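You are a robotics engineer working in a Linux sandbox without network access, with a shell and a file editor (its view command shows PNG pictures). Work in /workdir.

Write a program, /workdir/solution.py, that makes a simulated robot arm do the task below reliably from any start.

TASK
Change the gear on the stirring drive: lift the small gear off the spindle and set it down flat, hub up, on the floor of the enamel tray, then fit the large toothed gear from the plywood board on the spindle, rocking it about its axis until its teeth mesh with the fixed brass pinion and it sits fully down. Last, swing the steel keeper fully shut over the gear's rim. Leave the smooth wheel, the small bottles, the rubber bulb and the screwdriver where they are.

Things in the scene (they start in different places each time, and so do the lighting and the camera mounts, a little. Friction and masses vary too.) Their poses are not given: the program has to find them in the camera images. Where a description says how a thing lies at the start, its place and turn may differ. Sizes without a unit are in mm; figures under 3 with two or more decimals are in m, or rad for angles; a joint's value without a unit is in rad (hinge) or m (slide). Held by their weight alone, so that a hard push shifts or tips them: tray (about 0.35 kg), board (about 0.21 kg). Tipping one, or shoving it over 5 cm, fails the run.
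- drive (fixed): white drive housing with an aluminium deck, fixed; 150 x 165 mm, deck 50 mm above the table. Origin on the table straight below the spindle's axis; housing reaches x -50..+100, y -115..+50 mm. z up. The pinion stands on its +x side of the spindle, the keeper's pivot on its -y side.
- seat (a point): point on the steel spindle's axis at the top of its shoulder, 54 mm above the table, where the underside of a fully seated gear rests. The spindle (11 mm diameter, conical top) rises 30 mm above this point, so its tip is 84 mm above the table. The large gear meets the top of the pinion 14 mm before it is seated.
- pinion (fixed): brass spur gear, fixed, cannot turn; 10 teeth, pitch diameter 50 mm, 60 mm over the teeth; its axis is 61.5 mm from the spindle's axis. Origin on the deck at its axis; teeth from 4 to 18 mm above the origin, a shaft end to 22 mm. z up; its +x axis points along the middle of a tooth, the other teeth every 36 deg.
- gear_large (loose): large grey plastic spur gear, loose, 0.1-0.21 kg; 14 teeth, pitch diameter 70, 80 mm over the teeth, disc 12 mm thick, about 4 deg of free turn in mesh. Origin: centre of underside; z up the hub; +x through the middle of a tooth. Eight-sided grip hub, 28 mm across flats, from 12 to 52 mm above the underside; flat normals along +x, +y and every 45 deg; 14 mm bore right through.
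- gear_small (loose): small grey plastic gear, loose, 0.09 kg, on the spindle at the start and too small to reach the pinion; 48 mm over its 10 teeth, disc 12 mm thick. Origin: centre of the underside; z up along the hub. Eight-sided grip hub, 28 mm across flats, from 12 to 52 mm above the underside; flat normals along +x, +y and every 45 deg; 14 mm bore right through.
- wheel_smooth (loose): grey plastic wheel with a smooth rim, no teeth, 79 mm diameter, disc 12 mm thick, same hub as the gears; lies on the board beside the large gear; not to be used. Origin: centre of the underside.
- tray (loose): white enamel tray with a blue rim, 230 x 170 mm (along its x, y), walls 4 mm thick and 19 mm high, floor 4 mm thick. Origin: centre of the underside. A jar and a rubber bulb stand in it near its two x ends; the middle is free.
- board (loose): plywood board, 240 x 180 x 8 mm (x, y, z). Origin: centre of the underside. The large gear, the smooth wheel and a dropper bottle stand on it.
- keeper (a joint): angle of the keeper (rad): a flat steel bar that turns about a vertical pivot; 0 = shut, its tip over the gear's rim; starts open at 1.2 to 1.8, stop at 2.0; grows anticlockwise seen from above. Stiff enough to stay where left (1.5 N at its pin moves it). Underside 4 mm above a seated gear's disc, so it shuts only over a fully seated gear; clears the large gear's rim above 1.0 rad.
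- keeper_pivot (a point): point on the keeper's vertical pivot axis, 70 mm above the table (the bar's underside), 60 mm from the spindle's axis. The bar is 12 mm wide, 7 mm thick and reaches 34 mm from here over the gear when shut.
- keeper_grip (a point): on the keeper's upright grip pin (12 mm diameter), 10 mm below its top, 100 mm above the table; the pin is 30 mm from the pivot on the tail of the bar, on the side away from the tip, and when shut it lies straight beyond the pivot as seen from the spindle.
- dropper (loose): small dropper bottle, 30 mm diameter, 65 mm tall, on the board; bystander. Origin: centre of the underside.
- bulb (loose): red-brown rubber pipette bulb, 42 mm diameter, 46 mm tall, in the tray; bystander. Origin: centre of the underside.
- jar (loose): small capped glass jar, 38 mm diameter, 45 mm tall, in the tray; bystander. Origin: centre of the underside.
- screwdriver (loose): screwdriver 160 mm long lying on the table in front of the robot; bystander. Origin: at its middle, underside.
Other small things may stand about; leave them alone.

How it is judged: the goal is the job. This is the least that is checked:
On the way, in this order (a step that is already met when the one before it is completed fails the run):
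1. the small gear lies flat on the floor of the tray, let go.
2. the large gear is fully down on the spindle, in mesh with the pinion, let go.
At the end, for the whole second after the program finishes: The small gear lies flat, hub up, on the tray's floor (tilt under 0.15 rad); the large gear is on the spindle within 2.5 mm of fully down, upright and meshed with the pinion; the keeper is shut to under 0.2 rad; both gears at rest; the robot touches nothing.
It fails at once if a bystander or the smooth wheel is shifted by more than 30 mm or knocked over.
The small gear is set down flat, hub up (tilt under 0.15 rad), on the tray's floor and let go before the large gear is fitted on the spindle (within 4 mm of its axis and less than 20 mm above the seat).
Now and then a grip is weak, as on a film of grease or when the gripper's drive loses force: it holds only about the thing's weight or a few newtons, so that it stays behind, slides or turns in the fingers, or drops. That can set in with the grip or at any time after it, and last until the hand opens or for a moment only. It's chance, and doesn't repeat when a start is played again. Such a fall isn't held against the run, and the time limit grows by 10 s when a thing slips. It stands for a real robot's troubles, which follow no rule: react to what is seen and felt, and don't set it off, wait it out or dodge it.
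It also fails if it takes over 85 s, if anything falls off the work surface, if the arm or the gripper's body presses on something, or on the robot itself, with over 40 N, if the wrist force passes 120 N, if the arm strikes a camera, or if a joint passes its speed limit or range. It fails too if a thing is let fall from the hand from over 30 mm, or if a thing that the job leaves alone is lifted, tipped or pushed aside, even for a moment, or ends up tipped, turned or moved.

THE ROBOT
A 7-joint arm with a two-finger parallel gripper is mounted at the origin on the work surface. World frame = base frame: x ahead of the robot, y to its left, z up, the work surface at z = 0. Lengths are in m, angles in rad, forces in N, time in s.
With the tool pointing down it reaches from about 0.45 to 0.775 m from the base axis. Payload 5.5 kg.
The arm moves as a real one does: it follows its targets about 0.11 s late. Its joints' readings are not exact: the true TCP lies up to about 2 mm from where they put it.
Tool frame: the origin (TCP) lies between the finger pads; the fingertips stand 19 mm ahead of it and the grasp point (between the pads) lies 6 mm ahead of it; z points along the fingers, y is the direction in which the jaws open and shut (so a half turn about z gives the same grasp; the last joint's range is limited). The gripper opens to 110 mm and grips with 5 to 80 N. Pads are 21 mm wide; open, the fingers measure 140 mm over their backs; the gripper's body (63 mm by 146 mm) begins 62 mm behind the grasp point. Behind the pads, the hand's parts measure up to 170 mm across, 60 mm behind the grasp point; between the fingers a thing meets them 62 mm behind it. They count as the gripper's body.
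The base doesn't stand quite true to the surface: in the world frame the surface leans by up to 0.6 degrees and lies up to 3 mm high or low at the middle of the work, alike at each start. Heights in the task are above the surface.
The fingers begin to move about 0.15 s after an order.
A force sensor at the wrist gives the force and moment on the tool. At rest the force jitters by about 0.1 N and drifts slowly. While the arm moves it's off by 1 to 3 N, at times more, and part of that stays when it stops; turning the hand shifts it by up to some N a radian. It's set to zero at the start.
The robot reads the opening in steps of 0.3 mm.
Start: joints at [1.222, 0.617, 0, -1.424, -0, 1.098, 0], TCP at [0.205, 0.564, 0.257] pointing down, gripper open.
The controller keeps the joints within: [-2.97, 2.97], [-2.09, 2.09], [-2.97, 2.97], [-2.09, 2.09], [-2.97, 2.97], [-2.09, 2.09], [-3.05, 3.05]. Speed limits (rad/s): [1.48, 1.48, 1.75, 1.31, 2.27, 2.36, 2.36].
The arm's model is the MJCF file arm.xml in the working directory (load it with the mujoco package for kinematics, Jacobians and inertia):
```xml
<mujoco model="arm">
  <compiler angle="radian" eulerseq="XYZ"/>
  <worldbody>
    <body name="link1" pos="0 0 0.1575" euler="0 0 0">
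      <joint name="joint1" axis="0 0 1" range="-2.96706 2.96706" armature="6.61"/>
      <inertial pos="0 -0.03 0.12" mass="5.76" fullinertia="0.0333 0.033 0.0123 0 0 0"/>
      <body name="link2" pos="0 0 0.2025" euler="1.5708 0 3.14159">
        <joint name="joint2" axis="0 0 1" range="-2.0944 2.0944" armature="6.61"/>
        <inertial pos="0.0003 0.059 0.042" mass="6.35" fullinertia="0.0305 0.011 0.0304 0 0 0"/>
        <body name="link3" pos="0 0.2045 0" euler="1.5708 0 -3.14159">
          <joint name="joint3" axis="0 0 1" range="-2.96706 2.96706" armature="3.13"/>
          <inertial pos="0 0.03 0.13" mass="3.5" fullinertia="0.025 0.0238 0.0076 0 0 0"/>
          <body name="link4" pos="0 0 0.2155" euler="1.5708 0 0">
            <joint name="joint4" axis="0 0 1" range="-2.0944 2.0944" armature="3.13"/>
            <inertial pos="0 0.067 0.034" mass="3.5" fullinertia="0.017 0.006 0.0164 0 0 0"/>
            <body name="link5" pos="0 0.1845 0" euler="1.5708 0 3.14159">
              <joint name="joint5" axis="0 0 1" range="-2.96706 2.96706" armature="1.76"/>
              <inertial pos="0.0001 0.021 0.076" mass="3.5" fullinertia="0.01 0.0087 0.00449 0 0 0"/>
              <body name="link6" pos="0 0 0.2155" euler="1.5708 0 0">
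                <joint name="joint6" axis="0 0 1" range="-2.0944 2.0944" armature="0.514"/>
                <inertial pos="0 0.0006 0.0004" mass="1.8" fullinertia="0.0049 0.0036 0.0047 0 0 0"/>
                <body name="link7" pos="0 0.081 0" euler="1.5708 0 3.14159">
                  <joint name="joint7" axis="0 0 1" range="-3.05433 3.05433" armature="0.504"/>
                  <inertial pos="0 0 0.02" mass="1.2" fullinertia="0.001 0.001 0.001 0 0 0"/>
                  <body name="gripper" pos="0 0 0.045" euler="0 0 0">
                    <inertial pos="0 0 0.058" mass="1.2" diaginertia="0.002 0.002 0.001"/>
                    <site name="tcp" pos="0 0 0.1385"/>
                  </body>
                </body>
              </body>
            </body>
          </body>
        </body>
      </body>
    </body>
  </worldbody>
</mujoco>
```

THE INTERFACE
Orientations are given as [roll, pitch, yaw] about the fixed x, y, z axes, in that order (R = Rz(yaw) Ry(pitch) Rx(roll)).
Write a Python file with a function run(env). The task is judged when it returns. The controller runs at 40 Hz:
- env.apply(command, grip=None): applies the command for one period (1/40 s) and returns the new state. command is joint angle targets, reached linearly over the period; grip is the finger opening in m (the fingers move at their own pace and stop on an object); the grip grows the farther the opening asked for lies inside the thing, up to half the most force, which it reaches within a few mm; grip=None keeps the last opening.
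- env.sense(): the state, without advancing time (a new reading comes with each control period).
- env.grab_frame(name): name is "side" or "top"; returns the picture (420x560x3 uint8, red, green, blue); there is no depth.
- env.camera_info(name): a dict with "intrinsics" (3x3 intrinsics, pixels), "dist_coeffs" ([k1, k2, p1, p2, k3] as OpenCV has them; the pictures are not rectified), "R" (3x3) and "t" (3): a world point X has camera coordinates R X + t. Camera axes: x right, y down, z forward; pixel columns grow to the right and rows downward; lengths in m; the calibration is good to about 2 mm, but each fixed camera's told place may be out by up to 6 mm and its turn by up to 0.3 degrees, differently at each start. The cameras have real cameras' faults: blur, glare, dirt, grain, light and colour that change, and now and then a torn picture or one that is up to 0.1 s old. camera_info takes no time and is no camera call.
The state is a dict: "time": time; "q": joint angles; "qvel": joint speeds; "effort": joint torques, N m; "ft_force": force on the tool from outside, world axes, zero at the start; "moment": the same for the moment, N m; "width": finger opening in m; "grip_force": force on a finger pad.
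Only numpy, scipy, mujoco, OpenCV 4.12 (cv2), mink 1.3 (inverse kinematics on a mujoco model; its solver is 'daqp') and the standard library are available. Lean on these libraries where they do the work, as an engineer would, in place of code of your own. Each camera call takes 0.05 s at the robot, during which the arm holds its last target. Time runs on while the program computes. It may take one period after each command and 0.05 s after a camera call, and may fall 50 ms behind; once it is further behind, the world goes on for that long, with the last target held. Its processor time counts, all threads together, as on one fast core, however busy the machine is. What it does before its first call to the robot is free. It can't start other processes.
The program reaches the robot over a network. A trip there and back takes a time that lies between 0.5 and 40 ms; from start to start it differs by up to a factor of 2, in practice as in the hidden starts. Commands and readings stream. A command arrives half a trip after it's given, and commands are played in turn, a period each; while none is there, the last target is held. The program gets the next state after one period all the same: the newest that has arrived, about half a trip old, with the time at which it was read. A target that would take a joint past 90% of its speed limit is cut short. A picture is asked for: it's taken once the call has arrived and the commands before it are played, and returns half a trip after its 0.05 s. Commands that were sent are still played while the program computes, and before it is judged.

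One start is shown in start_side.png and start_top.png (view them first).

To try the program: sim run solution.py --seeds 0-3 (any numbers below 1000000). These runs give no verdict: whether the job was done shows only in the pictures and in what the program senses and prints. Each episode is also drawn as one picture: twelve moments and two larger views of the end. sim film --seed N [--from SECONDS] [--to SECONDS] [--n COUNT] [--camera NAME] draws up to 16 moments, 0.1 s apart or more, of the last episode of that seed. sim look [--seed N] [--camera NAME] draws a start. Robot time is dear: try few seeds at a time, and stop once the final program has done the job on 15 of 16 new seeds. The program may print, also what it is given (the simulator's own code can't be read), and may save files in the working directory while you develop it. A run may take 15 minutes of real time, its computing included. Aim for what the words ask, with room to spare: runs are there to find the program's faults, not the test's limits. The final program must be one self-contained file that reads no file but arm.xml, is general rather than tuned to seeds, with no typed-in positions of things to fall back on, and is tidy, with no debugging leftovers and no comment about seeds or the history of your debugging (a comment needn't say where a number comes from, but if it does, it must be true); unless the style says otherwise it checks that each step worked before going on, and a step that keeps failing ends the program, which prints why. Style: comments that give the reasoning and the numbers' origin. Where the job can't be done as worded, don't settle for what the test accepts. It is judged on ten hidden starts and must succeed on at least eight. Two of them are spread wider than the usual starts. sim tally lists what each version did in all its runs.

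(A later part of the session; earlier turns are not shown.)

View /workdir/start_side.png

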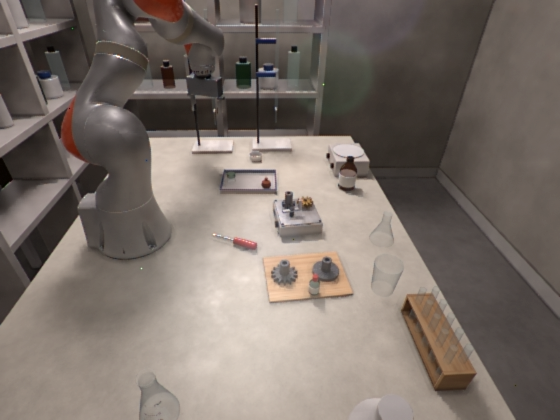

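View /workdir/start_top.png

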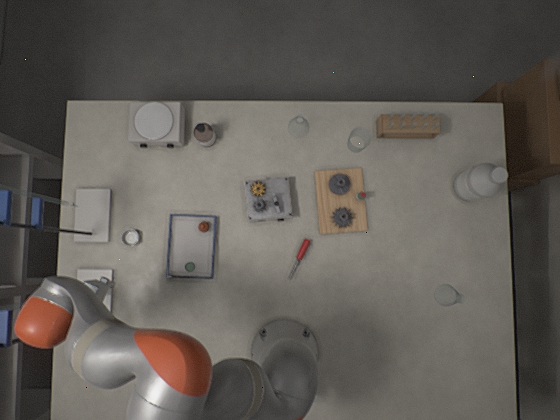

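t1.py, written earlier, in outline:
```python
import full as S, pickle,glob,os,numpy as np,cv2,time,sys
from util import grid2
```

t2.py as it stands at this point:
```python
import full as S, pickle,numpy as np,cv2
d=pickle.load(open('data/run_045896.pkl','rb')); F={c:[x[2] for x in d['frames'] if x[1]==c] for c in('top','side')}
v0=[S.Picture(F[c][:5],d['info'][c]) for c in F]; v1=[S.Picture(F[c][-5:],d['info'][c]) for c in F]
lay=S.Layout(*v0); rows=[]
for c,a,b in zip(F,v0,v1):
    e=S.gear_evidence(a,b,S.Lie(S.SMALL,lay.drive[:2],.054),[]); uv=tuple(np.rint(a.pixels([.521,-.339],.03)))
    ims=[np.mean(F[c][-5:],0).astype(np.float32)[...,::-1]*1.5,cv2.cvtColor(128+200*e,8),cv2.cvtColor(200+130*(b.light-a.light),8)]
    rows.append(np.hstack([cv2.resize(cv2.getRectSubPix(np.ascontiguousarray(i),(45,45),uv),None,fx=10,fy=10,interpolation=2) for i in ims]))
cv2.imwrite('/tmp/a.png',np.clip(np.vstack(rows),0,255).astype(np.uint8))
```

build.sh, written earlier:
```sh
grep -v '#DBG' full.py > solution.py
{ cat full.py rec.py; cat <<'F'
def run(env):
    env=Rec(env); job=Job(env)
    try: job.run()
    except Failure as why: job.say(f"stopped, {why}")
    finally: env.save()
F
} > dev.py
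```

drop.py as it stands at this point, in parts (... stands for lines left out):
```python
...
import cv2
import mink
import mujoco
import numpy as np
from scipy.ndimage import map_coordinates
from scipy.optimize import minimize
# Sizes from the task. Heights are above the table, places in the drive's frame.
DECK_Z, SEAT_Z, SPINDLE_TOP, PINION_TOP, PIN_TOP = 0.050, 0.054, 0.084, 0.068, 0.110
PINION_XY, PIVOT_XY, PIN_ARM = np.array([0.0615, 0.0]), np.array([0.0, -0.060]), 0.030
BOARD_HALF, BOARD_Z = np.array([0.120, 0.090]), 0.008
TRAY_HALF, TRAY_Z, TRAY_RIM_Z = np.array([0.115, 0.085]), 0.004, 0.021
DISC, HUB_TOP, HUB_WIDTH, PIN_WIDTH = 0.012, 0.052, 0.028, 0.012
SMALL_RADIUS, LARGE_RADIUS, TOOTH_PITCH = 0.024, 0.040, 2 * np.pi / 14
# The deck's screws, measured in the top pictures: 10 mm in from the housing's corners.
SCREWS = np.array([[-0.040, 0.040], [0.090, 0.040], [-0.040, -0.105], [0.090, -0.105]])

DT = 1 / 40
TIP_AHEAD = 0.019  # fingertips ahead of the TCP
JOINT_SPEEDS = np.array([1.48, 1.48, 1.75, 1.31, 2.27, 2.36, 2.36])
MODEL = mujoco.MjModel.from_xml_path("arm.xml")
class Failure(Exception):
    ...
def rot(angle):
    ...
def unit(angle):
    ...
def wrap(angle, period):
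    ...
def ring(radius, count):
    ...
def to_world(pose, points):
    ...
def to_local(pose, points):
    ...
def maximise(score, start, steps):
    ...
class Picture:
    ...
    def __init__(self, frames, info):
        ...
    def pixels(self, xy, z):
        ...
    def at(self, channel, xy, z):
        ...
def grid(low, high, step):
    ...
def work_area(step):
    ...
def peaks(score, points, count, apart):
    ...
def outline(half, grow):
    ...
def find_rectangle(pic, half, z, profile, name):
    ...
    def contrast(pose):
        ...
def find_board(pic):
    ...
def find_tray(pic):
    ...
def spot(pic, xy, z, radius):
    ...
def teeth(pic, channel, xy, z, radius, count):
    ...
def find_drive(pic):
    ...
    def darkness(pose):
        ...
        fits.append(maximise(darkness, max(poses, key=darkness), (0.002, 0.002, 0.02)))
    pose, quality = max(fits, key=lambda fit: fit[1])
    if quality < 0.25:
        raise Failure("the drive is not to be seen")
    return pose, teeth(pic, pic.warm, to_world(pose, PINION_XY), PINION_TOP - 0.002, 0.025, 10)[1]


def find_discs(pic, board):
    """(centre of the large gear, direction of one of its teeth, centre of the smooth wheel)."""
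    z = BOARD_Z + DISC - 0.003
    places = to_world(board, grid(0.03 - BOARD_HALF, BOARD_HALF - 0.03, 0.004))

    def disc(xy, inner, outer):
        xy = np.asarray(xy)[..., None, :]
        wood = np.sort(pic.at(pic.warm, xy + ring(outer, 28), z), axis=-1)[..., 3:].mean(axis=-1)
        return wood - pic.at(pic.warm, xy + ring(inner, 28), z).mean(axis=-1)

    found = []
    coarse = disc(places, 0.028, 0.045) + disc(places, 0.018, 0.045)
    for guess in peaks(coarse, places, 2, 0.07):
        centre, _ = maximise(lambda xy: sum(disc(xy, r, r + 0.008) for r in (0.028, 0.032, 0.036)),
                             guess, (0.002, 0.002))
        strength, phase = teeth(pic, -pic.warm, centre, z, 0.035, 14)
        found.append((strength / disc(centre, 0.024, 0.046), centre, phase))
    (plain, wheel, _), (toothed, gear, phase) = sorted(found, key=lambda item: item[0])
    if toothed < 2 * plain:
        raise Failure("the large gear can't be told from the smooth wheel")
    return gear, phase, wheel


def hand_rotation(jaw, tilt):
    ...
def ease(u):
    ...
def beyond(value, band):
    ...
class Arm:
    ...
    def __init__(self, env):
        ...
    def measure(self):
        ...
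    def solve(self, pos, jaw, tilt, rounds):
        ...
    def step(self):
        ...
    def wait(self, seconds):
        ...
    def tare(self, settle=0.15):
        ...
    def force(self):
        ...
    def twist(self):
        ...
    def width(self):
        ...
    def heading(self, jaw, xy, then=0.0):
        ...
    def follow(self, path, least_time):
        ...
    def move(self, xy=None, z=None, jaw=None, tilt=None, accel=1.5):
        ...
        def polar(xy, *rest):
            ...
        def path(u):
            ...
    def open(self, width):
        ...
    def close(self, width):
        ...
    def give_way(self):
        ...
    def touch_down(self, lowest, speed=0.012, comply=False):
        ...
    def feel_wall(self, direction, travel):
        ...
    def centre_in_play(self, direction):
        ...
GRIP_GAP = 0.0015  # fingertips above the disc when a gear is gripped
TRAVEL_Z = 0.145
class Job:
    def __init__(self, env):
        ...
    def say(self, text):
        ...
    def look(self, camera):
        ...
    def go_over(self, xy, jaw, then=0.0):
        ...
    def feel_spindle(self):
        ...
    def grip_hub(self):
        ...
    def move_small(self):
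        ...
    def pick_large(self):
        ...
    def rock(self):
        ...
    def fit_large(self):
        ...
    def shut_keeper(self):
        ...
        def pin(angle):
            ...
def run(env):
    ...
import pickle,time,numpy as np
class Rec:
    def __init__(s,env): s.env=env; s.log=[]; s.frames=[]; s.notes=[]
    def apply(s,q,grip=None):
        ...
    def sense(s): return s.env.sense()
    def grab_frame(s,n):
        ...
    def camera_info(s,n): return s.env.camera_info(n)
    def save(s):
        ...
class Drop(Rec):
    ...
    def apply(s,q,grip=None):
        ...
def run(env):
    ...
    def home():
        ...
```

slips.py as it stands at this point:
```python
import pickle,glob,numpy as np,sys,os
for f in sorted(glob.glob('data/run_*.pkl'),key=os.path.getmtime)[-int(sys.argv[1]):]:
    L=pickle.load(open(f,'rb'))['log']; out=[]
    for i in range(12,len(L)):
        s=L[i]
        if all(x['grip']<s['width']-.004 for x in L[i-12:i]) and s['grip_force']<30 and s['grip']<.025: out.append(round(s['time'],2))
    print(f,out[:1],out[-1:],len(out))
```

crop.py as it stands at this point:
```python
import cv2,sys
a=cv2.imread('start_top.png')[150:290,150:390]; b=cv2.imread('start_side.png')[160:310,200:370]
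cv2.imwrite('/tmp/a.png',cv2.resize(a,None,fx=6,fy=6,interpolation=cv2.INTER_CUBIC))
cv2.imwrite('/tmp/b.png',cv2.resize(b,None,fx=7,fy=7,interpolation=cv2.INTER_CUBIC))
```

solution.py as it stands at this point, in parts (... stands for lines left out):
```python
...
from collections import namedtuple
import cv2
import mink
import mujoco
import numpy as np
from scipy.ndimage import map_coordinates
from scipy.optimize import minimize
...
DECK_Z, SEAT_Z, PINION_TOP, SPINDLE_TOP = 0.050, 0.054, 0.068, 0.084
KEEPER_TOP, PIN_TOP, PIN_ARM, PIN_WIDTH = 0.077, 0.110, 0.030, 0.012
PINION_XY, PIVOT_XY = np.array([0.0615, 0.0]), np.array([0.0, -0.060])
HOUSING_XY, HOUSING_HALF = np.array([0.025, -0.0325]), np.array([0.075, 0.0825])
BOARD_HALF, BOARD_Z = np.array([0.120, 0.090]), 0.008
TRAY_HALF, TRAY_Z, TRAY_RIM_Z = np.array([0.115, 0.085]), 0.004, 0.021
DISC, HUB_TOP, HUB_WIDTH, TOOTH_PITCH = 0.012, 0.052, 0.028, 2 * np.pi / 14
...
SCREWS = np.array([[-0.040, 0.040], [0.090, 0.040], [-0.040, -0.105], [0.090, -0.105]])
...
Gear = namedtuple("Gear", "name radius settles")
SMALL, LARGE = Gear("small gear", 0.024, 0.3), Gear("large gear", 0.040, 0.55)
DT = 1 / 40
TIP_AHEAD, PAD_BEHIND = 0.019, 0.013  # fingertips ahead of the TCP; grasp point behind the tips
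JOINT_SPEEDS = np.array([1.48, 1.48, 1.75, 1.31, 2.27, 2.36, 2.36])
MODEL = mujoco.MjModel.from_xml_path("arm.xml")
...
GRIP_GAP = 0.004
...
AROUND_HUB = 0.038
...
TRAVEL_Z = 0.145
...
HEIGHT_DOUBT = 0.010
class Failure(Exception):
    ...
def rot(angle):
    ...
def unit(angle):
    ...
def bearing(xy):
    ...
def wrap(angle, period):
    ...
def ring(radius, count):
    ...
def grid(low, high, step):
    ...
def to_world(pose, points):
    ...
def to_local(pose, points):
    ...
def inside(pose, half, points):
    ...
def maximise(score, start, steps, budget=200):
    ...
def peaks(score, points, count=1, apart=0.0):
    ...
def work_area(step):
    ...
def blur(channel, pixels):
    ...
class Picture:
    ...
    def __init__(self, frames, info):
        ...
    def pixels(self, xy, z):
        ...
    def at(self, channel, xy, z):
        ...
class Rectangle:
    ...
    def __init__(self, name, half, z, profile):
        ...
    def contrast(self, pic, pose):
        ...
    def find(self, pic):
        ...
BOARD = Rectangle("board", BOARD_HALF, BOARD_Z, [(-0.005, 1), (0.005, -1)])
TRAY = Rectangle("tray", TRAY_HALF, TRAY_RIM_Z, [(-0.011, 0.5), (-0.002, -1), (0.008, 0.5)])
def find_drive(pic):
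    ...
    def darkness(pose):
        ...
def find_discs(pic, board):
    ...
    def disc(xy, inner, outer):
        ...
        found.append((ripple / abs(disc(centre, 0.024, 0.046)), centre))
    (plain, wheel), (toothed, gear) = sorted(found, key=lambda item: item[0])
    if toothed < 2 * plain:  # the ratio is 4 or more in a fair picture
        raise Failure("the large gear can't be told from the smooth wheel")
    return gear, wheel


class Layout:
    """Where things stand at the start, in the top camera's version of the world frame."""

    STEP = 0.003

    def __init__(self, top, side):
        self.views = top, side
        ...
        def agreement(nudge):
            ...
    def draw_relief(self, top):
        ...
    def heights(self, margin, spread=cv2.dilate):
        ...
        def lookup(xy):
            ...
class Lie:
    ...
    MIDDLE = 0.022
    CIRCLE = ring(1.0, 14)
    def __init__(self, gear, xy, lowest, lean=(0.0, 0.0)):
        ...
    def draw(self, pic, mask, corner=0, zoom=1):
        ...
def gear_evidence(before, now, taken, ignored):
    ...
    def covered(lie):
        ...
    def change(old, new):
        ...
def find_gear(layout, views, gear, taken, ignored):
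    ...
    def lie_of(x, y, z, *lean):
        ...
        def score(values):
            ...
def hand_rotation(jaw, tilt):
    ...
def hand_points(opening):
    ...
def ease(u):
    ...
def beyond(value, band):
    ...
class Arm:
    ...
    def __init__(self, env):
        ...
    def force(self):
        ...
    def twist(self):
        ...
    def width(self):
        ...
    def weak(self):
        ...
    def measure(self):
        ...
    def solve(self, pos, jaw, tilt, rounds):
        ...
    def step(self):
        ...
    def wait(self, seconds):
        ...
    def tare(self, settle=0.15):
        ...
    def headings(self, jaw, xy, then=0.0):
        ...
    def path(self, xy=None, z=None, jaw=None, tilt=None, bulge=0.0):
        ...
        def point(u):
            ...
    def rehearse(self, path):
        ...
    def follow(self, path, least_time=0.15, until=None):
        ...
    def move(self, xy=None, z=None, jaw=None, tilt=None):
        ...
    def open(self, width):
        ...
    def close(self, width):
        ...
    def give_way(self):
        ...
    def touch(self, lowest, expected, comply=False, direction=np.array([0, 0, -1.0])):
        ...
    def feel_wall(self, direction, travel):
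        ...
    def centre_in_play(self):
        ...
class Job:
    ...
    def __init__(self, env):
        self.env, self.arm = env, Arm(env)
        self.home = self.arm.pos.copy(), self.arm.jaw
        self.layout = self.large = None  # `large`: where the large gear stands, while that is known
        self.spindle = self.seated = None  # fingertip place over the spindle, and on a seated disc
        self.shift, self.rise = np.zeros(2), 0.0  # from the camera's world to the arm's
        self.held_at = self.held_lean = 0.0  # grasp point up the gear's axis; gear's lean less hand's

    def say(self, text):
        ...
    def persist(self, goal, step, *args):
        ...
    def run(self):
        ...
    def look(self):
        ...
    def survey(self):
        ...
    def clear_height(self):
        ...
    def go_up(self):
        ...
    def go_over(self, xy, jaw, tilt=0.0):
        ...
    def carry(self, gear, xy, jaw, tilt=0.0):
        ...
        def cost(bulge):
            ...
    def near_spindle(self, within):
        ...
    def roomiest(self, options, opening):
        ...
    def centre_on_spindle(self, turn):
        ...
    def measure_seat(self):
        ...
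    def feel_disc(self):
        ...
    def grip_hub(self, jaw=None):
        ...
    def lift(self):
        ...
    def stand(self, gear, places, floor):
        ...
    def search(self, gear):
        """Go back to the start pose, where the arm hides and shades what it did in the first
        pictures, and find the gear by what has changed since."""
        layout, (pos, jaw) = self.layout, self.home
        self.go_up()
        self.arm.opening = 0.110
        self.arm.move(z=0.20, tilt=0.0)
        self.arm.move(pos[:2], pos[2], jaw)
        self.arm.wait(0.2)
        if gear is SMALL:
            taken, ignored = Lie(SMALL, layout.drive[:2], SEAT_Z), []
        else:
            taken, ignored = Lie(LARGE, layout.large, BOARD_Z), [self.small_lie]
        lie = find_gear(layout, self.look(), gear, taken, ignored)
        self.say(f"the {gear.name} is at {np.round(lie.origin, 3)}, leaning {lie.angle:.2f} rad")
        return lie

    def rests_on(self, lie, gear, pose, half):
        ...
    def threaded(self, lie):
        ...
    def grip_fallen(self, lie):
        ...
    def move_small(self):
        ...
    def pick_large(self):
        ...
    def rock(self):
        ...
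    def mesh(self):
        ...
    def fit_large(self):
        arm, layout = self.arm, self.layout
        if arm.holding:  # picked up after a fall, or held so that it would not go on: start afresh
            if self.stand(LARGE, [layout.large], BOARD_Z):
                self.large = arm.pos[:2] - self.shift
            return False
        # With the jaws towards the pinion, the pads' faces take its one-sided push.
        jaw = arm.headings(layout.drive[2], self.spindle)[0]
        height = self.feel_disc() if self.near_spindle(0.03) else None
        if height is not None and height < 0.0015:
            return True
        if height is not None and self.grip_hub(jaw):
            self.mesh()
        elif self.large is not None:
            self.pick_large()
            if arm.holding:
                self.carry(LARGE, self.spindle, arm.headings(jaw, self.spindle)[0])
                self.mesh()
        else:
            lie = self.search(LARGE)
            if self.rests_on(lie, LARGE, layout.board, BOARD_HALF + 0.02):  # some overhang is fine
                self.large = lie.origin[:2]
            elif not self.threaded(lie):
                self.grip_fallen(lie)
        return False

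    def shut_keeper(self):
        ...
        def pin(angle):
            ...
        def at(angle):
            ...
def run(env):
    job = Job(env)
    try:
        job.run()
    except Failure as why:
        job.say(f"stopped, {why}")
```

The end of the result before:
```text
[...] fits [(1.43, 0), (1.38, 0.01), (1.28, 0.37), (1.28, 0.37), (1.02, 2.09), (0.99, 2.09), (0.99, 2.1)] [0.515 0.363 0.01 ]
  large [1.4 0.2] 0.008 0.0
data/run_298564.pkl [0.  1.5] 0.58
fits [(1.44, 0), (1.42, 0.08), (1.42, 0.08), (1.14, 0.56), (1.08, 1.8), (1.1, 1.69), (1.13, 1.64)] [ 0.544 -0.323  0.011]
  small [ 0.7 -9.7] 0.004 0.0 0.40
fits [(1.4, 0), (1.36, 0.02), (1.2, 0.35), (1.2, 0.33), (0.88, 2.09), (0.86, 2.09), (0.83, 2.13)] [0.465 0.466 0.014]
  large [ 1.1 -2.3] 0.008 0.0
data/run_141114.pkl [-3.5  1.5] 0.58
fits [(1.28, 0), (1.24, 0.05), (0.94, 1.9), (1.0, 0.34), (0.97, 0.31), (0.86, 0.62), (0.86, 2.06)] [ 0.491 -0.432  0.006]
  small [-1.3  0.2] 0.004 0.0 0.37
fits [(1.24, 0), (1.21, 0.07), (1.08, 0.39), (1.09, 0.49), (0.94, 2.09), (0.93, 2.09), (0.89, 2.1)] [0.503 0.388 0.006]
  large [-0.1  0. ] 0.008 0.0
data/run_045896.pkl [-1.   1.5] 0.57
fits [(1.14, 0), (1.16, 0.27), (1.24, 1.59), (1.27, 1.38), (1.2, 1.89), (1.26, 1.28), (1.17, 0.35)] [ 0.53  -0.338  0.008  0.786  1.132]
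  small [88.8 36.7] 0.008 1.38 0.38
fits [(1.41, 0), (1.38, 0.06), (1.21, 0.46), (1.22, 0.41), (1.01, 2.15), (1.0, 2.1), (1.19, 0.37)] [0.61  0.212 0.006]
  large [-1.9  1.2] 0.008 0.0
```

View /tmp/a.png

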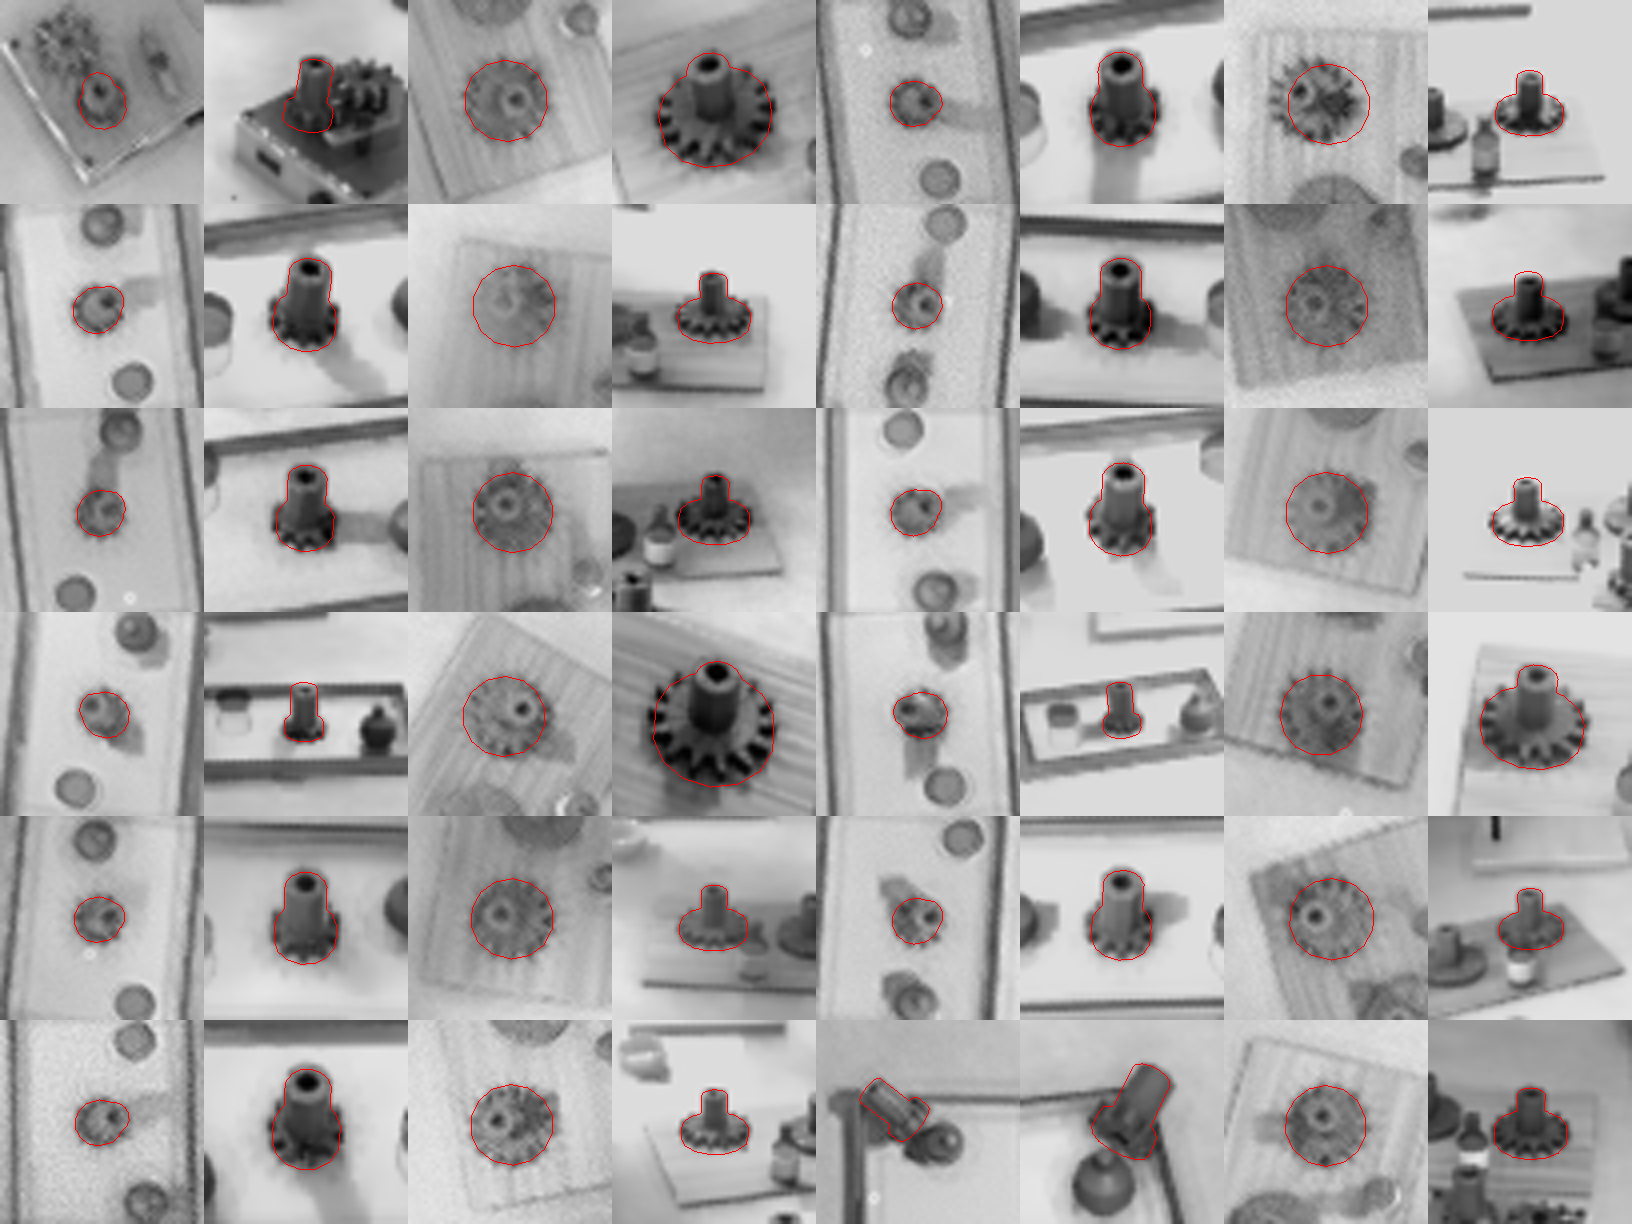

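```bash
cd /workdir; cat > ed2.py <<'E'
s=open('full.py').read()
a=s.index("def find_discs("); b=s.index("class Layout:")
s=s[:a]+'''def disc_contrast(pic, xy, inner, outer):
    """How much warmer a circle of wood is than a smaller circle of grey plastic inside it."""
    xy = np.asarray(xy)[..., None, :]
    # The coldest few samples may be the neighbour or the table, not wood.
    wood = np.sort(pic.at(pic.warm, xy + ring(outer, 28), RIM_Z), axis=-1)[..., 3:].mean(axis=-1)
    return wood - pic.at(pic.warm, xy + ring(inner, 28), RIM_Z).mean(axis=-1)


def centre_disc(pic, guess):
    """Centre of an 80 mm disc on the board, from a guess within about 20 mm."""
    def fit(xy):
        return sum(disc_contrast(pic, xy, r, r + 0.008) for r in (0.028, 0.032, 0.036))

    near = guess + grid((-0.02, -0.02), (0.02, 0.02), 0.004)
    return maximise(fit, peaks(fit(near), near)[0], (0.002, 0.002))[0]


def find_discs(pic, board):
    """Centres of the large gear and the smooth wheel: two grey discs on the warm wood, of which
    the gear ripples 14 times round its pitch circle."""
    places = to_world(board, grid(0.03 - BOARD_HALF, BOARD_HALF - 0.03, 0.004))
    likeness = sum(disc_contrast(pic, places, inner, 0.045) for inner in (0.018, 0.028))
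    wave = np.exp(14j * np.arange(112) * 2 * np.pi / 112)
    pitch_circles = np.array([ring(radius, 112) for radius in (0.033, 0.035, 0.037)])
    found = []
    for guess in peaks(likeness, places, 2, 0.07):
        centre = centre_disc(pic, guess)
        ripple = abs(np.mean(pic.at(pic.warm, centre + pitch_circles, RIM_Z) * wave))
        found.append((ripple / abs(disc_contrast(pic, centre, 0.024, 0.046)), centre))
    (plain, wheel), (toothed, gear) = sorted(found, key=lambda item: item[0])
    if toothed < 2 * plain:  # the ratio is 4 or more in a fair picture
        raise Failure("the large gear can't be told from the smooth wheel")
    return gear, wheel


'''+s[b:]
s=s.replace("# The deck's screws","RIM_Z = BOARD_Z + DISC - 0.003  # where the top camera sees the outline of a disc on the board\n# The deck's screws")
s=s.replace("lie = find_gear(layout, self.look(), gear, taken, ignored)","self.views = self.look()\n        lie = find_gear(layout, self.views, gear, taken, ignored)")
s=s.replace("                self.large = lie.origin[:2]\n","                self.large = centre_disc(self.views[0], lie.origin[:2])\n")
s=s.replace("""        self.layout = self.large = None  # `large`: where the large gear stands, while that is known
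""","""        self.layout = self.views = self.small_lie = None
        self.large = None  # where the large gear stands on the board, while that is known
""")
open('full.py','w').write(s)
E
python ed2.py; sh build.sh
cat > mkdrop.sh <<'E'
# usage: mkdrop.sh gear where lo hi open_for   (development only: opens the fingers behind the program's back)
{ cat full.py rec.py; cat <<F
class Drop(Rec):
    at=None
    def apply(s,q,grip=None):
        t=s.env.sense()['time']
        if s.at is not None and s.at<t<s.at+$5: grip=${6:-.033}
        return Rec.apply(s,q,grip)
def run(env):
    env=Drop(env); rng=np.random.default_rng(int(abs(env.camera_info('top')['t'][0])*1e7))
    job=Job(env); orig=getattr(job,'$2')
    def hook(*a):
        if env.at is None and (job.small_lie is not None)==('$1'=='large'):
            env.at=job.arm.state['time']+rng.uniform($3,$4); print('forced at',env.at)
        return orig(*a)
    setattr(job,'$2',hook)
    try: job.run()
    except Failure as why: job.say(f"stopped, {why}")
    finally: env.save()
F
} > drop.py
E
sim run dev.py --seeds 1,16 | grep -v drawn
```

```text
seed 1: ran (51.78 s, 0.65 s of it while the program computed)
  peaks (forces smoothed over 0.04 s; joint_speed as a share of its limit): {'wrist_N': 28.33, 'joint_speed': 0.79}
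  printed:
      0.1 s  nudge [3. 4.]
      0.1 s  done: see the layout
      7.4 s  done: feel the spindle's x
     13.4 s  done: feel the spindle's y
     15.3 s  shift [ 5.9 -7.2] rise -2.3
     15.3 s  done: feel the seat's height
     16.2 s  disc -0.04398202430754006
     16.9 s  gripped True 0.0288 40.0
     17.5 s  hand: overlap 0.000 jaw 2.19 tilt 0.00 q [ 0.61  1.08 -0.   -1.2  -0.    0.87 -0.01]
     22.3 s  floor -3.0
     23.2 s  flat -2.7191320511269734
     23.2 s  done: small gear into the tray
     31.5 s  gripped True 0.0282 40.0
     38.8 s  fit 13.851612723324704 [ 0. -0.] 0.541
     40.8 s  fit 0.35876987607103006 [ 0. -0.] 0.611
     43.6 s  disc 0.12437071265364308
     43.6 s  done: large gear onto the spindle
     49.5 s  stop -0.081
     50.5 s  done: shut the keeper
    log data/run_175480.pkl
seed 16: ran (52.52 s, 0.8 s of it while the program computed)
  peaks (forces smoothed over 0.04 s; joint_speed as a share of its limit): {'wrist_N': 21.77, 'joint_speed': 0.79}
  printed:
      0.1 s  nudge [2. 1.]
      0.1 s  done: see the layout
      7.9 s  done: feel the spindle's x
     13.7 s  done: feel the spindle's y
     15.6 s  shift [4.2 4.9] rise -2.0
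     15.6 s  done: feel the seat's height
     16.5 s  disc -0.043148376242335695
     17.2 s  gripped True 0.0290 40.0
     17.8 s  hand: overlap 0.000 jaw 1.27 tilt 0.00 q [ 0.49  0.82  0.   -1.8  -0.    0.53  0.79]
     22.3 s  floor -1.4
     23.2 s  flat -1.146589734697088
     23.2 s  done: small gear into the tray
     31.4 s  gripped True 0.0288 40.0
     38.0 s  fit 13.53287610384038 [0. 0.] 2.957
     41.7 s  fit 0.21753999576142047 [0.  0.1] 2.779
     44.5 s  disc 0.040220724462219914
     44.5 s  done: large gear onto the spindle
     50.2 s  stop -0.044
     51.2 s  done: shut the keeper
    log data/run_211785.pkl
2 run
```

```bash
cd /workdir; sh mkdrop.sh small carry 0.2 0.9 0.25; sim run drop.py --seeds 20-23 | grep -v 'drawn\|done: [sf]e\|nudge\|shift'
cat > t3.py <<'E'
from t1 import *
A=[]
for f in sorted(glob.glob('data/run_*.pkl'),key=os.path.getmtime)[-int(sys.argv[1]):]:
    d=pickle.load(open(f,'rb')); fr=[x[2] for x in d['frames']]; V=[[S.Picture(fr[i:i+6],d['info']['top']),S.Picture(fr[i+6:i+10],d['info']['side'])] for i in range(0,len(fr),10)]
    lay=S.Layout(*V[0]); print(f)
    for v in V[1:]:
      try:
        if sys.argv[2]=='small': lie=S.find_gear(lay,v,S.SMALL,S.Lie(S.SMALL,lay.drive[:2],.054),[])
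        else: lie=S.find_gear(lay,v,S.LARGE,S.Lie(S.LARGE,lay.large,.008),[S.Lie(S.SMALL,lay.tray[:2],.004)])
        A.append(cv2.putText(tile(lay,v,lie),f[-10:-4],(3,15),0,.5,(0,255,0)))
      except S.Failure as e: print(e)
cv2.imwrite('/tmp/a.png',grid2(A,3))
E
python t3.py 4 small >/dev/null
```

View /tmp/a.png

```text
seed 20: ran (55.06 s, 1.03 s of it while the program computed)
  peaks (forces smoothed over 0.04 s; joint_speed as a share of its limit): {'wrist_N': 32.56, 'joint_speed': 0.79}
  printed:
     15.9 s  disc -0.09702924827237336
     16.7 s  gripped True 0.0280 12.7
     16.7 s  the grip is weak: putting the gear back
     18.7 s  disc 0.0096228842318552
     19.4 s  gripped True 0.0277 39.9
     20.0 s  hand: overlap 0.000 jaw 1.64 tilt 0.00 q [-0.71  0.81 -0.   -1.82 -0.    0.52 -0.78]
    forced at 20.814343354028082
     21.3 s  small gear into the tray: the gear slipped out of the fingers
    fits [(1.32, 0), (1.27, 0.03), (1.02, 1.75), (1.27, 0.05), (0.99, 0.6), (1.27, 0.05), (0.95, 1.75)] [ 0.356 -0.379  0.01 ]
     25.5 s  the small gear is at [ 0.356 -0.379  0.004], leaning 0.00 rad
     25.5 s  done: small gear into the tray
     34.1 s  gripped True 0.0277 40.0
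     41.0 s  fit 13.581896506640392 [0. 0.] 0.028
     44.0 s  fit 0.14020159558443546 [ 0.  -0.4] -0.002
     46.9 s  disc -0.050358467078112645
     46.9 s  done: large gear onto the spindle
     52.8 s  stop -0.081
     53.8 s  done: shut the keeper
    log data/run_193776.pkl
seed 21: ran (62.61 s, 1.82 s of it while the program computed)
  peaks (forces smoothed over 0.04 s; joint_speed as a share of its limit): {'wrist_N': 23.0, 'joint_speed': 0.79}
  printed:
     15.8 s  disc -0.10476556630034661
     16.6 s  gripped True 0.0290 40.0
     17.1 s  hand: overlap 0.000 jaw 1.12 tilt 0.00 q [-0.73  0.89 -0.   -1.61 -0.    0.64 -0.28]
    forced at 17.88329122676574
     18.4 s  small gear into the tray: the gear slipped out of the fingers
    fits [(1.16, 0), (1.12, 0.09), (1.31, 0.86), (1.3, 1.79), (1.3, 1.77), (1.32, 0.65), (1.24, 2.17)] [ 0.38  -0.394 -0.001 -0.525 -0.387]
     22.3 s  the small gear is at [ 0.39  -0.386  0.017], leaning 0.65 rad
     22.3 s  hand: overlap 0.013 jaw 2.21 tilt -0.65 q [-1.14  0.96 -0.   -1.63  0.85  0.91 -2.43]
     30.1 s  stopped short 18.5
     31.1 s  width 0.017688000000000002
     31.9 s  small gear into the tray: the fallen gear's hub is not between the fingers
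    fits [(1.16, 0), (1.12, 0.04), (1.31, 0.84), (1.3, 1.78), (1.31, 1.77), (1.23, 2.16), (1.28, 0.72)] [ 0.379 -0.394 -0.001 -0.664 -0.517]
     36.8 s  the small gear is at [ 0.392 -0.384  0.02 ], leaning 0.84 rad
     36.8 s  hand: overlap 0.014 jaw 2.23 tilt -0.80 q [-1.19  1.04  0.   -1.57  0.92  1.05 -2.54]
     44.8 s  stopped short 15.5
     45.9 s  width 0.017688000000000002
     46.6 s  small gear into the tray: the fallen gear's hub is not between the fingers
    fits [(1.15, 0), (1.11, 0.02), (1.3, 0.83), (1.29, 1.77), (1.3, 1.75), (1.3, 0.64), (1.22, 2.0)] [ 0.38  -0.394  0.003 -0.505 -0.392]
     51.8 s  the small gear is at [ 0.391 -0.385  0.017], leaning 0.64 rad
     51.8 s  hand: overlap 0.013 jaw 2.23 tilt -0.64 q [-1.13  0.96 -0.   -1.62  0.83  0.91 -2.42]
     59.5 s  stopped short 18.7
     60.5 s  width 0.017688000000000002
     61.2 s  small gear into the tray: the fallen gear's hub is not between the fingers
     61.2 s  stopped, gave up on: small gear into the tray
    log data/run_002212.pkl
seed 22: ran (25.92 s, 1.94 s of it while the program computed)
  peaks (forces smoothed over 0.04 s; joint_speed as a share of its limit): {'wrist_N': 19.8, 'joint_speed': 0.78}
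  printed:
     15.4 s  disc -0.035085523599237556
     16.1 s  gripped True 0.0290 40.0
     16.7 s  hand: overlap 0.000 jaw 1.85 tilt 0.00 q [ 0.81  0.93  0.   -1.54 -0.    0.68  0.53]
    forced at 17.417765434650786
     17.9 s  small gear into the tray: the gear slipped out of the fingers
    fits [(0.79, 0), (0.95, 0.84), (1.21, 1.89), (1.22, 1.91), (1.16, 1.03), (1.15, 1.04), (1.21, 1.9)] [3.630e-01 4.740e-01 1.000e-03 2.100e-01 1.895e+00]
     19.6 s  the small gear is at [0.36  0.454 0.034], leaning 1.91 rad
     19.6 s  hand: overlap 0.001 jaw 3.03 tilt 0.80 q [ 1.06  1.53 -0.   -0.47 -0.3   1.89 -0.39]
     19.6 s  small gear into the tray: the place [0.368 0.523 0.145] is out of reach
    fits [(0.8, 0), (0.95, 0.85), (1.21, 1.88), (1.22, 1.92), (1.15, 1.04), (1.15, 1.03), (1.21, 1.89)] [3.630e-01 4.740e-01 1.000e-03 2.690e-01 1.904e+00]
     21.6 s  the small gear is at [0.36  0.454 0.035], leaning 1.92 rad
     21.6 s  hand: overlap 0.001 jaw 3.00 tilt 0.80 q [ 1.05  1.55 -0.   -0.44 -0.29  1.9  -0.37]
     21.6 s  small gear into the tray: the place [0.369 0.522 0.145] is out of reach
    fits [(0.81, 0), (0.95, 0.83), (1.22, 1.86), (1.22, 1.92), (1.15, 1.05), (1.22, 1.88), (1.15, 1.03)] [ 0.364  0.474 -0.     0.196  1.906]
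     23.6 s  the small gear is at [0.361 0.453 0.035], leaning 1.92 rad
     23.6 s  hand: overlap 0.001 jaw 3.04 tilt 0.80 q [ 1.06  1.53 -0.   -0.47 -0.31  1.88 -0.39]
     23.6 s  small gear into the tray: the place [0.368 0.523 0.145] is out of reach
     23.6 s  stopped, gave up on: small gear into the tray
    log data/run_191860.pkl
seed 23: stopped at 85.00 s: out of time (85.0 s, 2.1 s of it while the program computed)
  peaks (forces smoothed over 0.04 s; joint_speed as a share of its limit): {'wrist_N': 21.31, 'joint_speed': 0.8}
  printed:
     15.3 s  disc -0.10361056096469534
     16.0 s  gripped True 0.0280 39.9
     16.6 s  hand: overlap 0.000 jaw 1.18 tilt 0.00 q [-0.65  1.   -0.   -1.36 -0.    0.78 -0.26]
    forced at 17.254819876776082
     17.8 s  small gear into the tray: the gear slipped out of the fingers
    fits [(1.11, 0), (1.09, 0.06), (1.15, 1.79), (1.08, 0.63), (1.14, 1.81), (1.05, 1.59), (1.06, 1.9)] [ 0.473 -0.467  0.003  0.87   1.569]
     21.4 s  the small gear is at [ 0.463 -0.486  0.029], leaning 1.79 rad
     21.4 s  hand: overlap 0.008 jaw -0.51 tilt -0.80 q [-0.46  1.18 -0.   -1.28 -1.    1.02  2.32]
     28.6 s  stopped short 12.1
     29.6 s  width 0.045936000000000005
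     30.3 s  small gear into the tray: the fallen gear's hub is not between the fingers
    fits [(0.87, 0), (0.82, 0.0), (1.03, 0.54), (1.02, 1.7), (1.02, 1.73), (1.0, 1.71), (0.98, 1.34)] [ 0.467 -0.457 -0.013  0.535  0.095]
     35.2 s  the small gear is at [ 0.456 -0.459  0.015], leaning 0.54 rad
     35.2 s  hand: overlap 0.000 jaw 1.75 tilt 0.55 q [-0.61  1.29  0.   -0.81 -0.38  1.46 -0.66]
     43.0 s  stopped short 3.8
     44.0 s  width 0.043032
     44.8 s  small gear into the tray: the fallen gear's hub is not between the fingers
    fits [(0.81, 0), (1.06, 0.4), (1.07, 0.37), (0.98, 1.3), (0.97, 1.55), (0.9, 1.97), (0.85, 0.68)] [ 0.471 -0.454  0.002  0.367 -0.038]
     49.7 s  the small gear is at [ 0.463 -0.453  0.012], leaning 0.37 rad
     49.7 s  hand: overlap 0.000 jaw 1.47 tilt 0.37 q [-0.68  1.22  0.   -0.9  -0.2   1.34 -0.5 ]
     57.1 s  stopped short 7.2
     58.8 s  hand: overlap 0.000 jaw 1.44 tilt 0.00 q [-0.65  0.99 -0.   -1.37 -0.    0.79 -0.52]
     62.8 s  floor 12.6
     63.4 s  flat 20.985631838670624
    fits [(1.1, 0), (1.19, 0.32), (1.25, 1.63), (1.2, 0.29), (1.1, 1.76), (1.08, 1.84), (1.25, 1.64)] [ 0.499 -0.39   0.022 -1.485 -0.696]
     67.7 s  the small gear is at [ 0.518 -0.381  0.026], leaning 1.64 rad
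     67.7 s  hand: overlap 0.008 jaw -1.13 tilt 0.80 q [-0.99  1.08  0.   -1.54  1.22  0.86  0.71]
     76.5 s  stopped short 2.0
     78.4 s  hand: overlap 0.000 jaw -1.18 tilt -0.78 q [-0.43  1.36 -0.   -0.78 -0.54  1.59  2.47]
     83.3 s  floor 10.8
4 run
```

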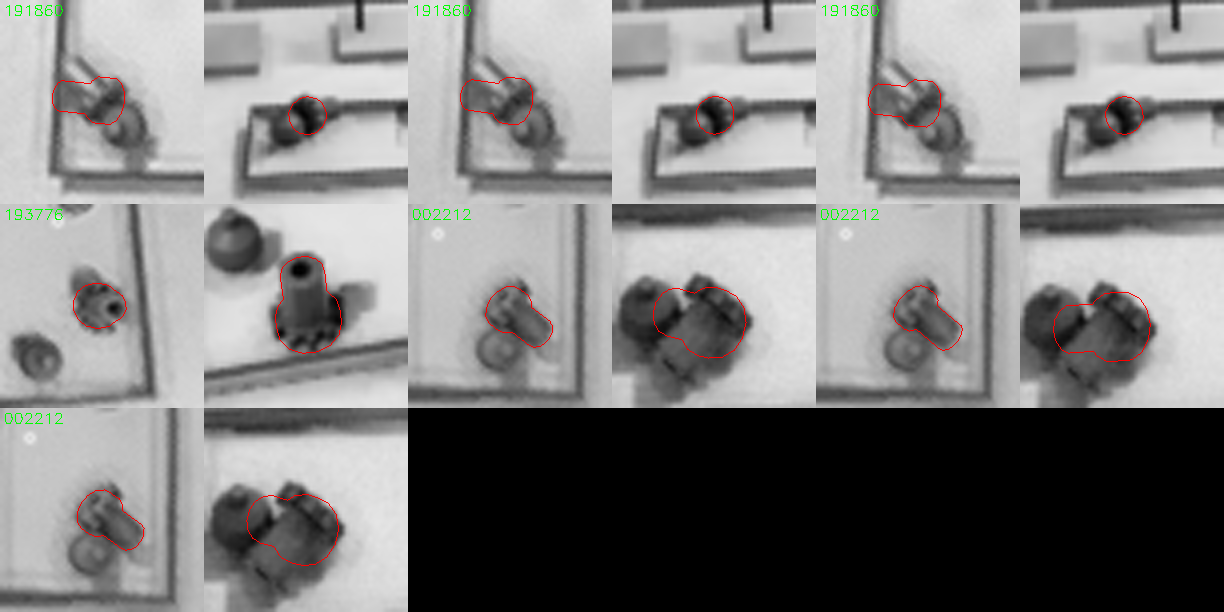

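```bash
cd /workdir; cat > dropsim.py <<'E'
import mujoco,numpy as np,sys
from multiprocessing import Pool
def model(R,mu,ty,sr):
    n=10 if R<.03 else 14
    teeth=''.join(f'<geom type="box" size=".005 .0025 .006" pos="{(R-.005)*np.cos(a)} {(R-.005)*np.sin(a)} .006" euler="0 0 {a}"/>' for a in np.arange(n)*2*np.pi/n)
    if R<.03: dest=f'''<geom type="box" size=".115 .085 .002" pos="0 {ty} .002"/>
<geom type="box" size=".115 .002 .0115" pos="0 {ty-.083} .0115"/><geom type="box" size=".115 .002 .0115" pos="0 {ty+.083} .0115"/>
<geom name="b1" type="cylinder" size=".021 .023" pos=".075 {ty} .027"/><geom name="b2" type="cylinder" size=".019 .0225" pos="-.075 {ty} .0265"/>'''
    else: dest=f'''<geom type="box" size=".12 .09 .004" pos="-.06 {ty} .004"/><geom name="b1" type="cylinder" size=".015 .0325" pos="-.06 {ty-.068} .04"/><geom name="b2" type="cylinder" size=".04 .006" pos="-.115 {ty} .014"/>'''
    return mujoco.MjModel.from_xml_string(f'''<mujoco><compiler angle="radian"/><option timestep=".001" cone="elliptic" impratio="5"/><default><geom friction="{mu}" solref="{sr} 1" density="2200"/></default><worldbody>
<geom type="plane" size="2 2 1"/><geom type="box" size=".075 .0825 .025" pos=".025 -.0325 .025"/><geom type="cylinder" size=".028 .009" pos=".0615 0 .059"/>
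<geom type="box" size=".035 .006 .0035" pos="0 -.06 .0735"/><geom type="cylinder" size=".006 .0165" pos=".03 -.06 .0935"/>{dest}
<body><freejoint/><geom type="cylinder" size="{R-.009} .006" pos="0 0 .006"/>{teeth}<geom type="cylinder" size=".0145 .02" pos="0 0 .032"/></body></worldbody></mujoco>''')
ease=lambda u:u**3*(10-15*u+6*u*u)
def traj(R,ty,vpk,clr,hi):
    s=np.linspace(0,abs(ty),200); y=s*np.sign(ty)
    if clr is None: z=0*s+hi
    else:
        edge=(.05 if ty>0 else .115)+R+.01; low=(.023 if R<.03 else .008)+clr
        z=low+(hi-low)*(1-ease(np.clip((s-edge+.02)/.09,0,1)))
    L=np.r_[0,np.cumsum(np.hypot(np.diff(y),np.diff(z)))]; T=1.875*L[-1]/vpk
    t=np.linspace(0,T,400); l=ease(t/T)*L[-1]; return t,np.interp(l,L,y),np.interp(l,L,z)
def job(a):
    R,vpk,clr,hi=a; rng=np.random.default_rng(0); tip=hit=0; N=240; TT=0
    for i in range(N):
        ty=rng.choice([-1,1])*rng.uniform(.27,.42); m=model(R,rng.uniform(.4,.9),ty,rng.choice([.004,.008])); d=mujoco.MjData(m)
        t,y,z=traj(R,ty,vpk,clr,hi); k=rng.integers(1,399); sg=1 if R<.03 else -1
        d.qpos[:3]=0,y[k],z[k]; d.qvel[1]=sg*np.gradient(y,t)[k]; d.qvel[2]=sg*np.gradient(z,t)[k]; d.qvel[3:5]=rng.normal(0,.5,2)
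        b={m.geom('b1').id,m.geom('b2').id}; h=False
        for _ in range(130):
            mujoco.mj_step(m,d,8); h|=bool(b&set(d.contact.geom.ravel()))
        tip+=t[-1]*(d.xmat[1][8]<.8); hit+=t[-1]*h; TT+=t[-1]
    return a,'T %.1f  tipped-s %.2f  hit-s %.2f'%(TT/N,tip/N,hit/N)
if __name__=='__main__':
    A=[(R,v,c,hi) for R in(.024,.04) for c,hi in((None,.129),(.03,.129),(.03,.10),(.012,.10)) for v in(.6,.35,.2)]
    for r in Pool(4).map(job,A): print(*r)
E
time python dropsim.py
```

```text
(0.024, 0.6, None, 0.129) T 1.1  tipped-s 0.25  hit-s 0.02
(0.024, 0.35, None, 0.129) T 1.9  tipped-s 0.37  hit-s 0.00
(0.024, 0.2, None, 0.129) T 3.2  tipped-s 0.70  hit-s 0.00
(0.024, 0.6, 0.03, 0.129) T 1.2  tipped-s 0.27  hit-s 0.00
(0.024, 0.35, 0.03, 0.129) T 2.0  tipped-s 0.45  hit-s 0.01
(0.024, 0.2, 0.03, 0.129) T 3.6  tipped-s 0.80  hit-s 0.00
(0.024, 0.6, 0.03, 0.1) T 1.1  tipped-s 0.24  hit-s 0.00
(0.024, 0.35, 0.03, 0.1) T 1.9  tipped-s 0.42  hit-s 0.01
(0.024, 0.2, 0.03, 0.1) T 3.4  tipped-s 0.67  hit-s 0.00
(0.024, 0.6, 0.012, 0.1) T 1.2  tipped-s 0.25  hit-s 0.00
(0.024, 0.35, 0.012, 0.1) T 2.0  tipped-s 0.43  hit-s 0.00
(0.024, 0.2, 0.012, 0.1) T 3.5  tipped-s 0.68  hit-s 0.00
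(0.04, 0.6, None, 0.129) T 1.1  tipped-s 0.13  hit-s 0.00
(0.04, 0.35, None, 0.129) T 1.9  tipped-s 0.27  hit-s 0.00
(0.04, 0.2, None, 0.129) T 3.2  tipped-s 0.46  hit-s 0.00
(0.04, 0.6, 0.03, 0.129) T 1.2  tipped-s 0.13  hit-s 0.00
(0.04, 0.35, 0.03, 0.129) T 2.1  tipped-s 0.26  hit-s 0.00
(0.04, 0.2, 0.03, 0.129) T 3.7  tipped-s 0.43  hit-s 0.01
(0.04, 0.6, 0.03, 0.1) T 1.2  tipped-s 0.13  hit-s 0.00
(0.04, 0.35, 0.03, 0.1) T 2.0  tipped-s 0.22  hit-s 0.00
(0.04, 0.2, 0.03, 0.1) T 3.5  tipped-s 0.38  hit-s 0.00
(0.04, 0.6, 0.012, 0.1) T 1.2  tipped-s 0.12  hit-s 0.00
(0.04, 0.35, 0.012, 0.1) T 2.1  tipped-s 0.22  hit-s 0.00
(0.04, 0.2, 0.012, 0.1) T 3.6  tipped-s 0.33  hit-s 0.00

real	0m46.531s
user	3m0.733s
sys	0m0.600s
```

```bash
cd /workdir; cat > t2.py <<'E'
import full as S, pickle,numpy as np,cv2
rows=[]
for n,xy in (('191860',[.363,.474]),('002212',[.38,-.394])):
  d=pickle.load(open(f'data/run_{n}.pkl','rb')); fr=[x[2] for x in d['frames']]; V=[[S.Picture(fr[i:i+6],d['info']['top']),S.Picture(fr[i+6:i+10],d['info']['side'])] for i in range(0,len(fr),10)]
  lay=S.Layout(*V[0])
  for k,(a,b) in enumerate(zip(V[0],V[1])):
    e=S.gear_evidence(a,b,S.Lie(S.LARGE,lay.large,.008),S.Lie(S.SMALL,lay.drive[:2],.054),[]); uv=tuple(np.rint(a.pixels(xy,.03)))
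    ims=[np.mean(fr[16:20] if k else fr[10:16],0).astype(np.float32)[...,::-1]*1.3,cv2.cvtColor(128+200*e,8),cv2.cvtColor(200+130*(b.light-a.light),8),cv2.cvtColor(128+500*(b.warm-a.warm),8)]
    rows.append(np.hstack([cv2.resize(cv2.getRectSubPix(np.ascontiguousarray(i),(41,41),uv),None,fx=8,fy=8,interpolation=2) for i in ims]))
cv2.imwrite('/tmp/a.png',np.clip(np.vstack(rows),0,255).astype(np.uint8))
E
python t2.py
```

View /tmp/a.png

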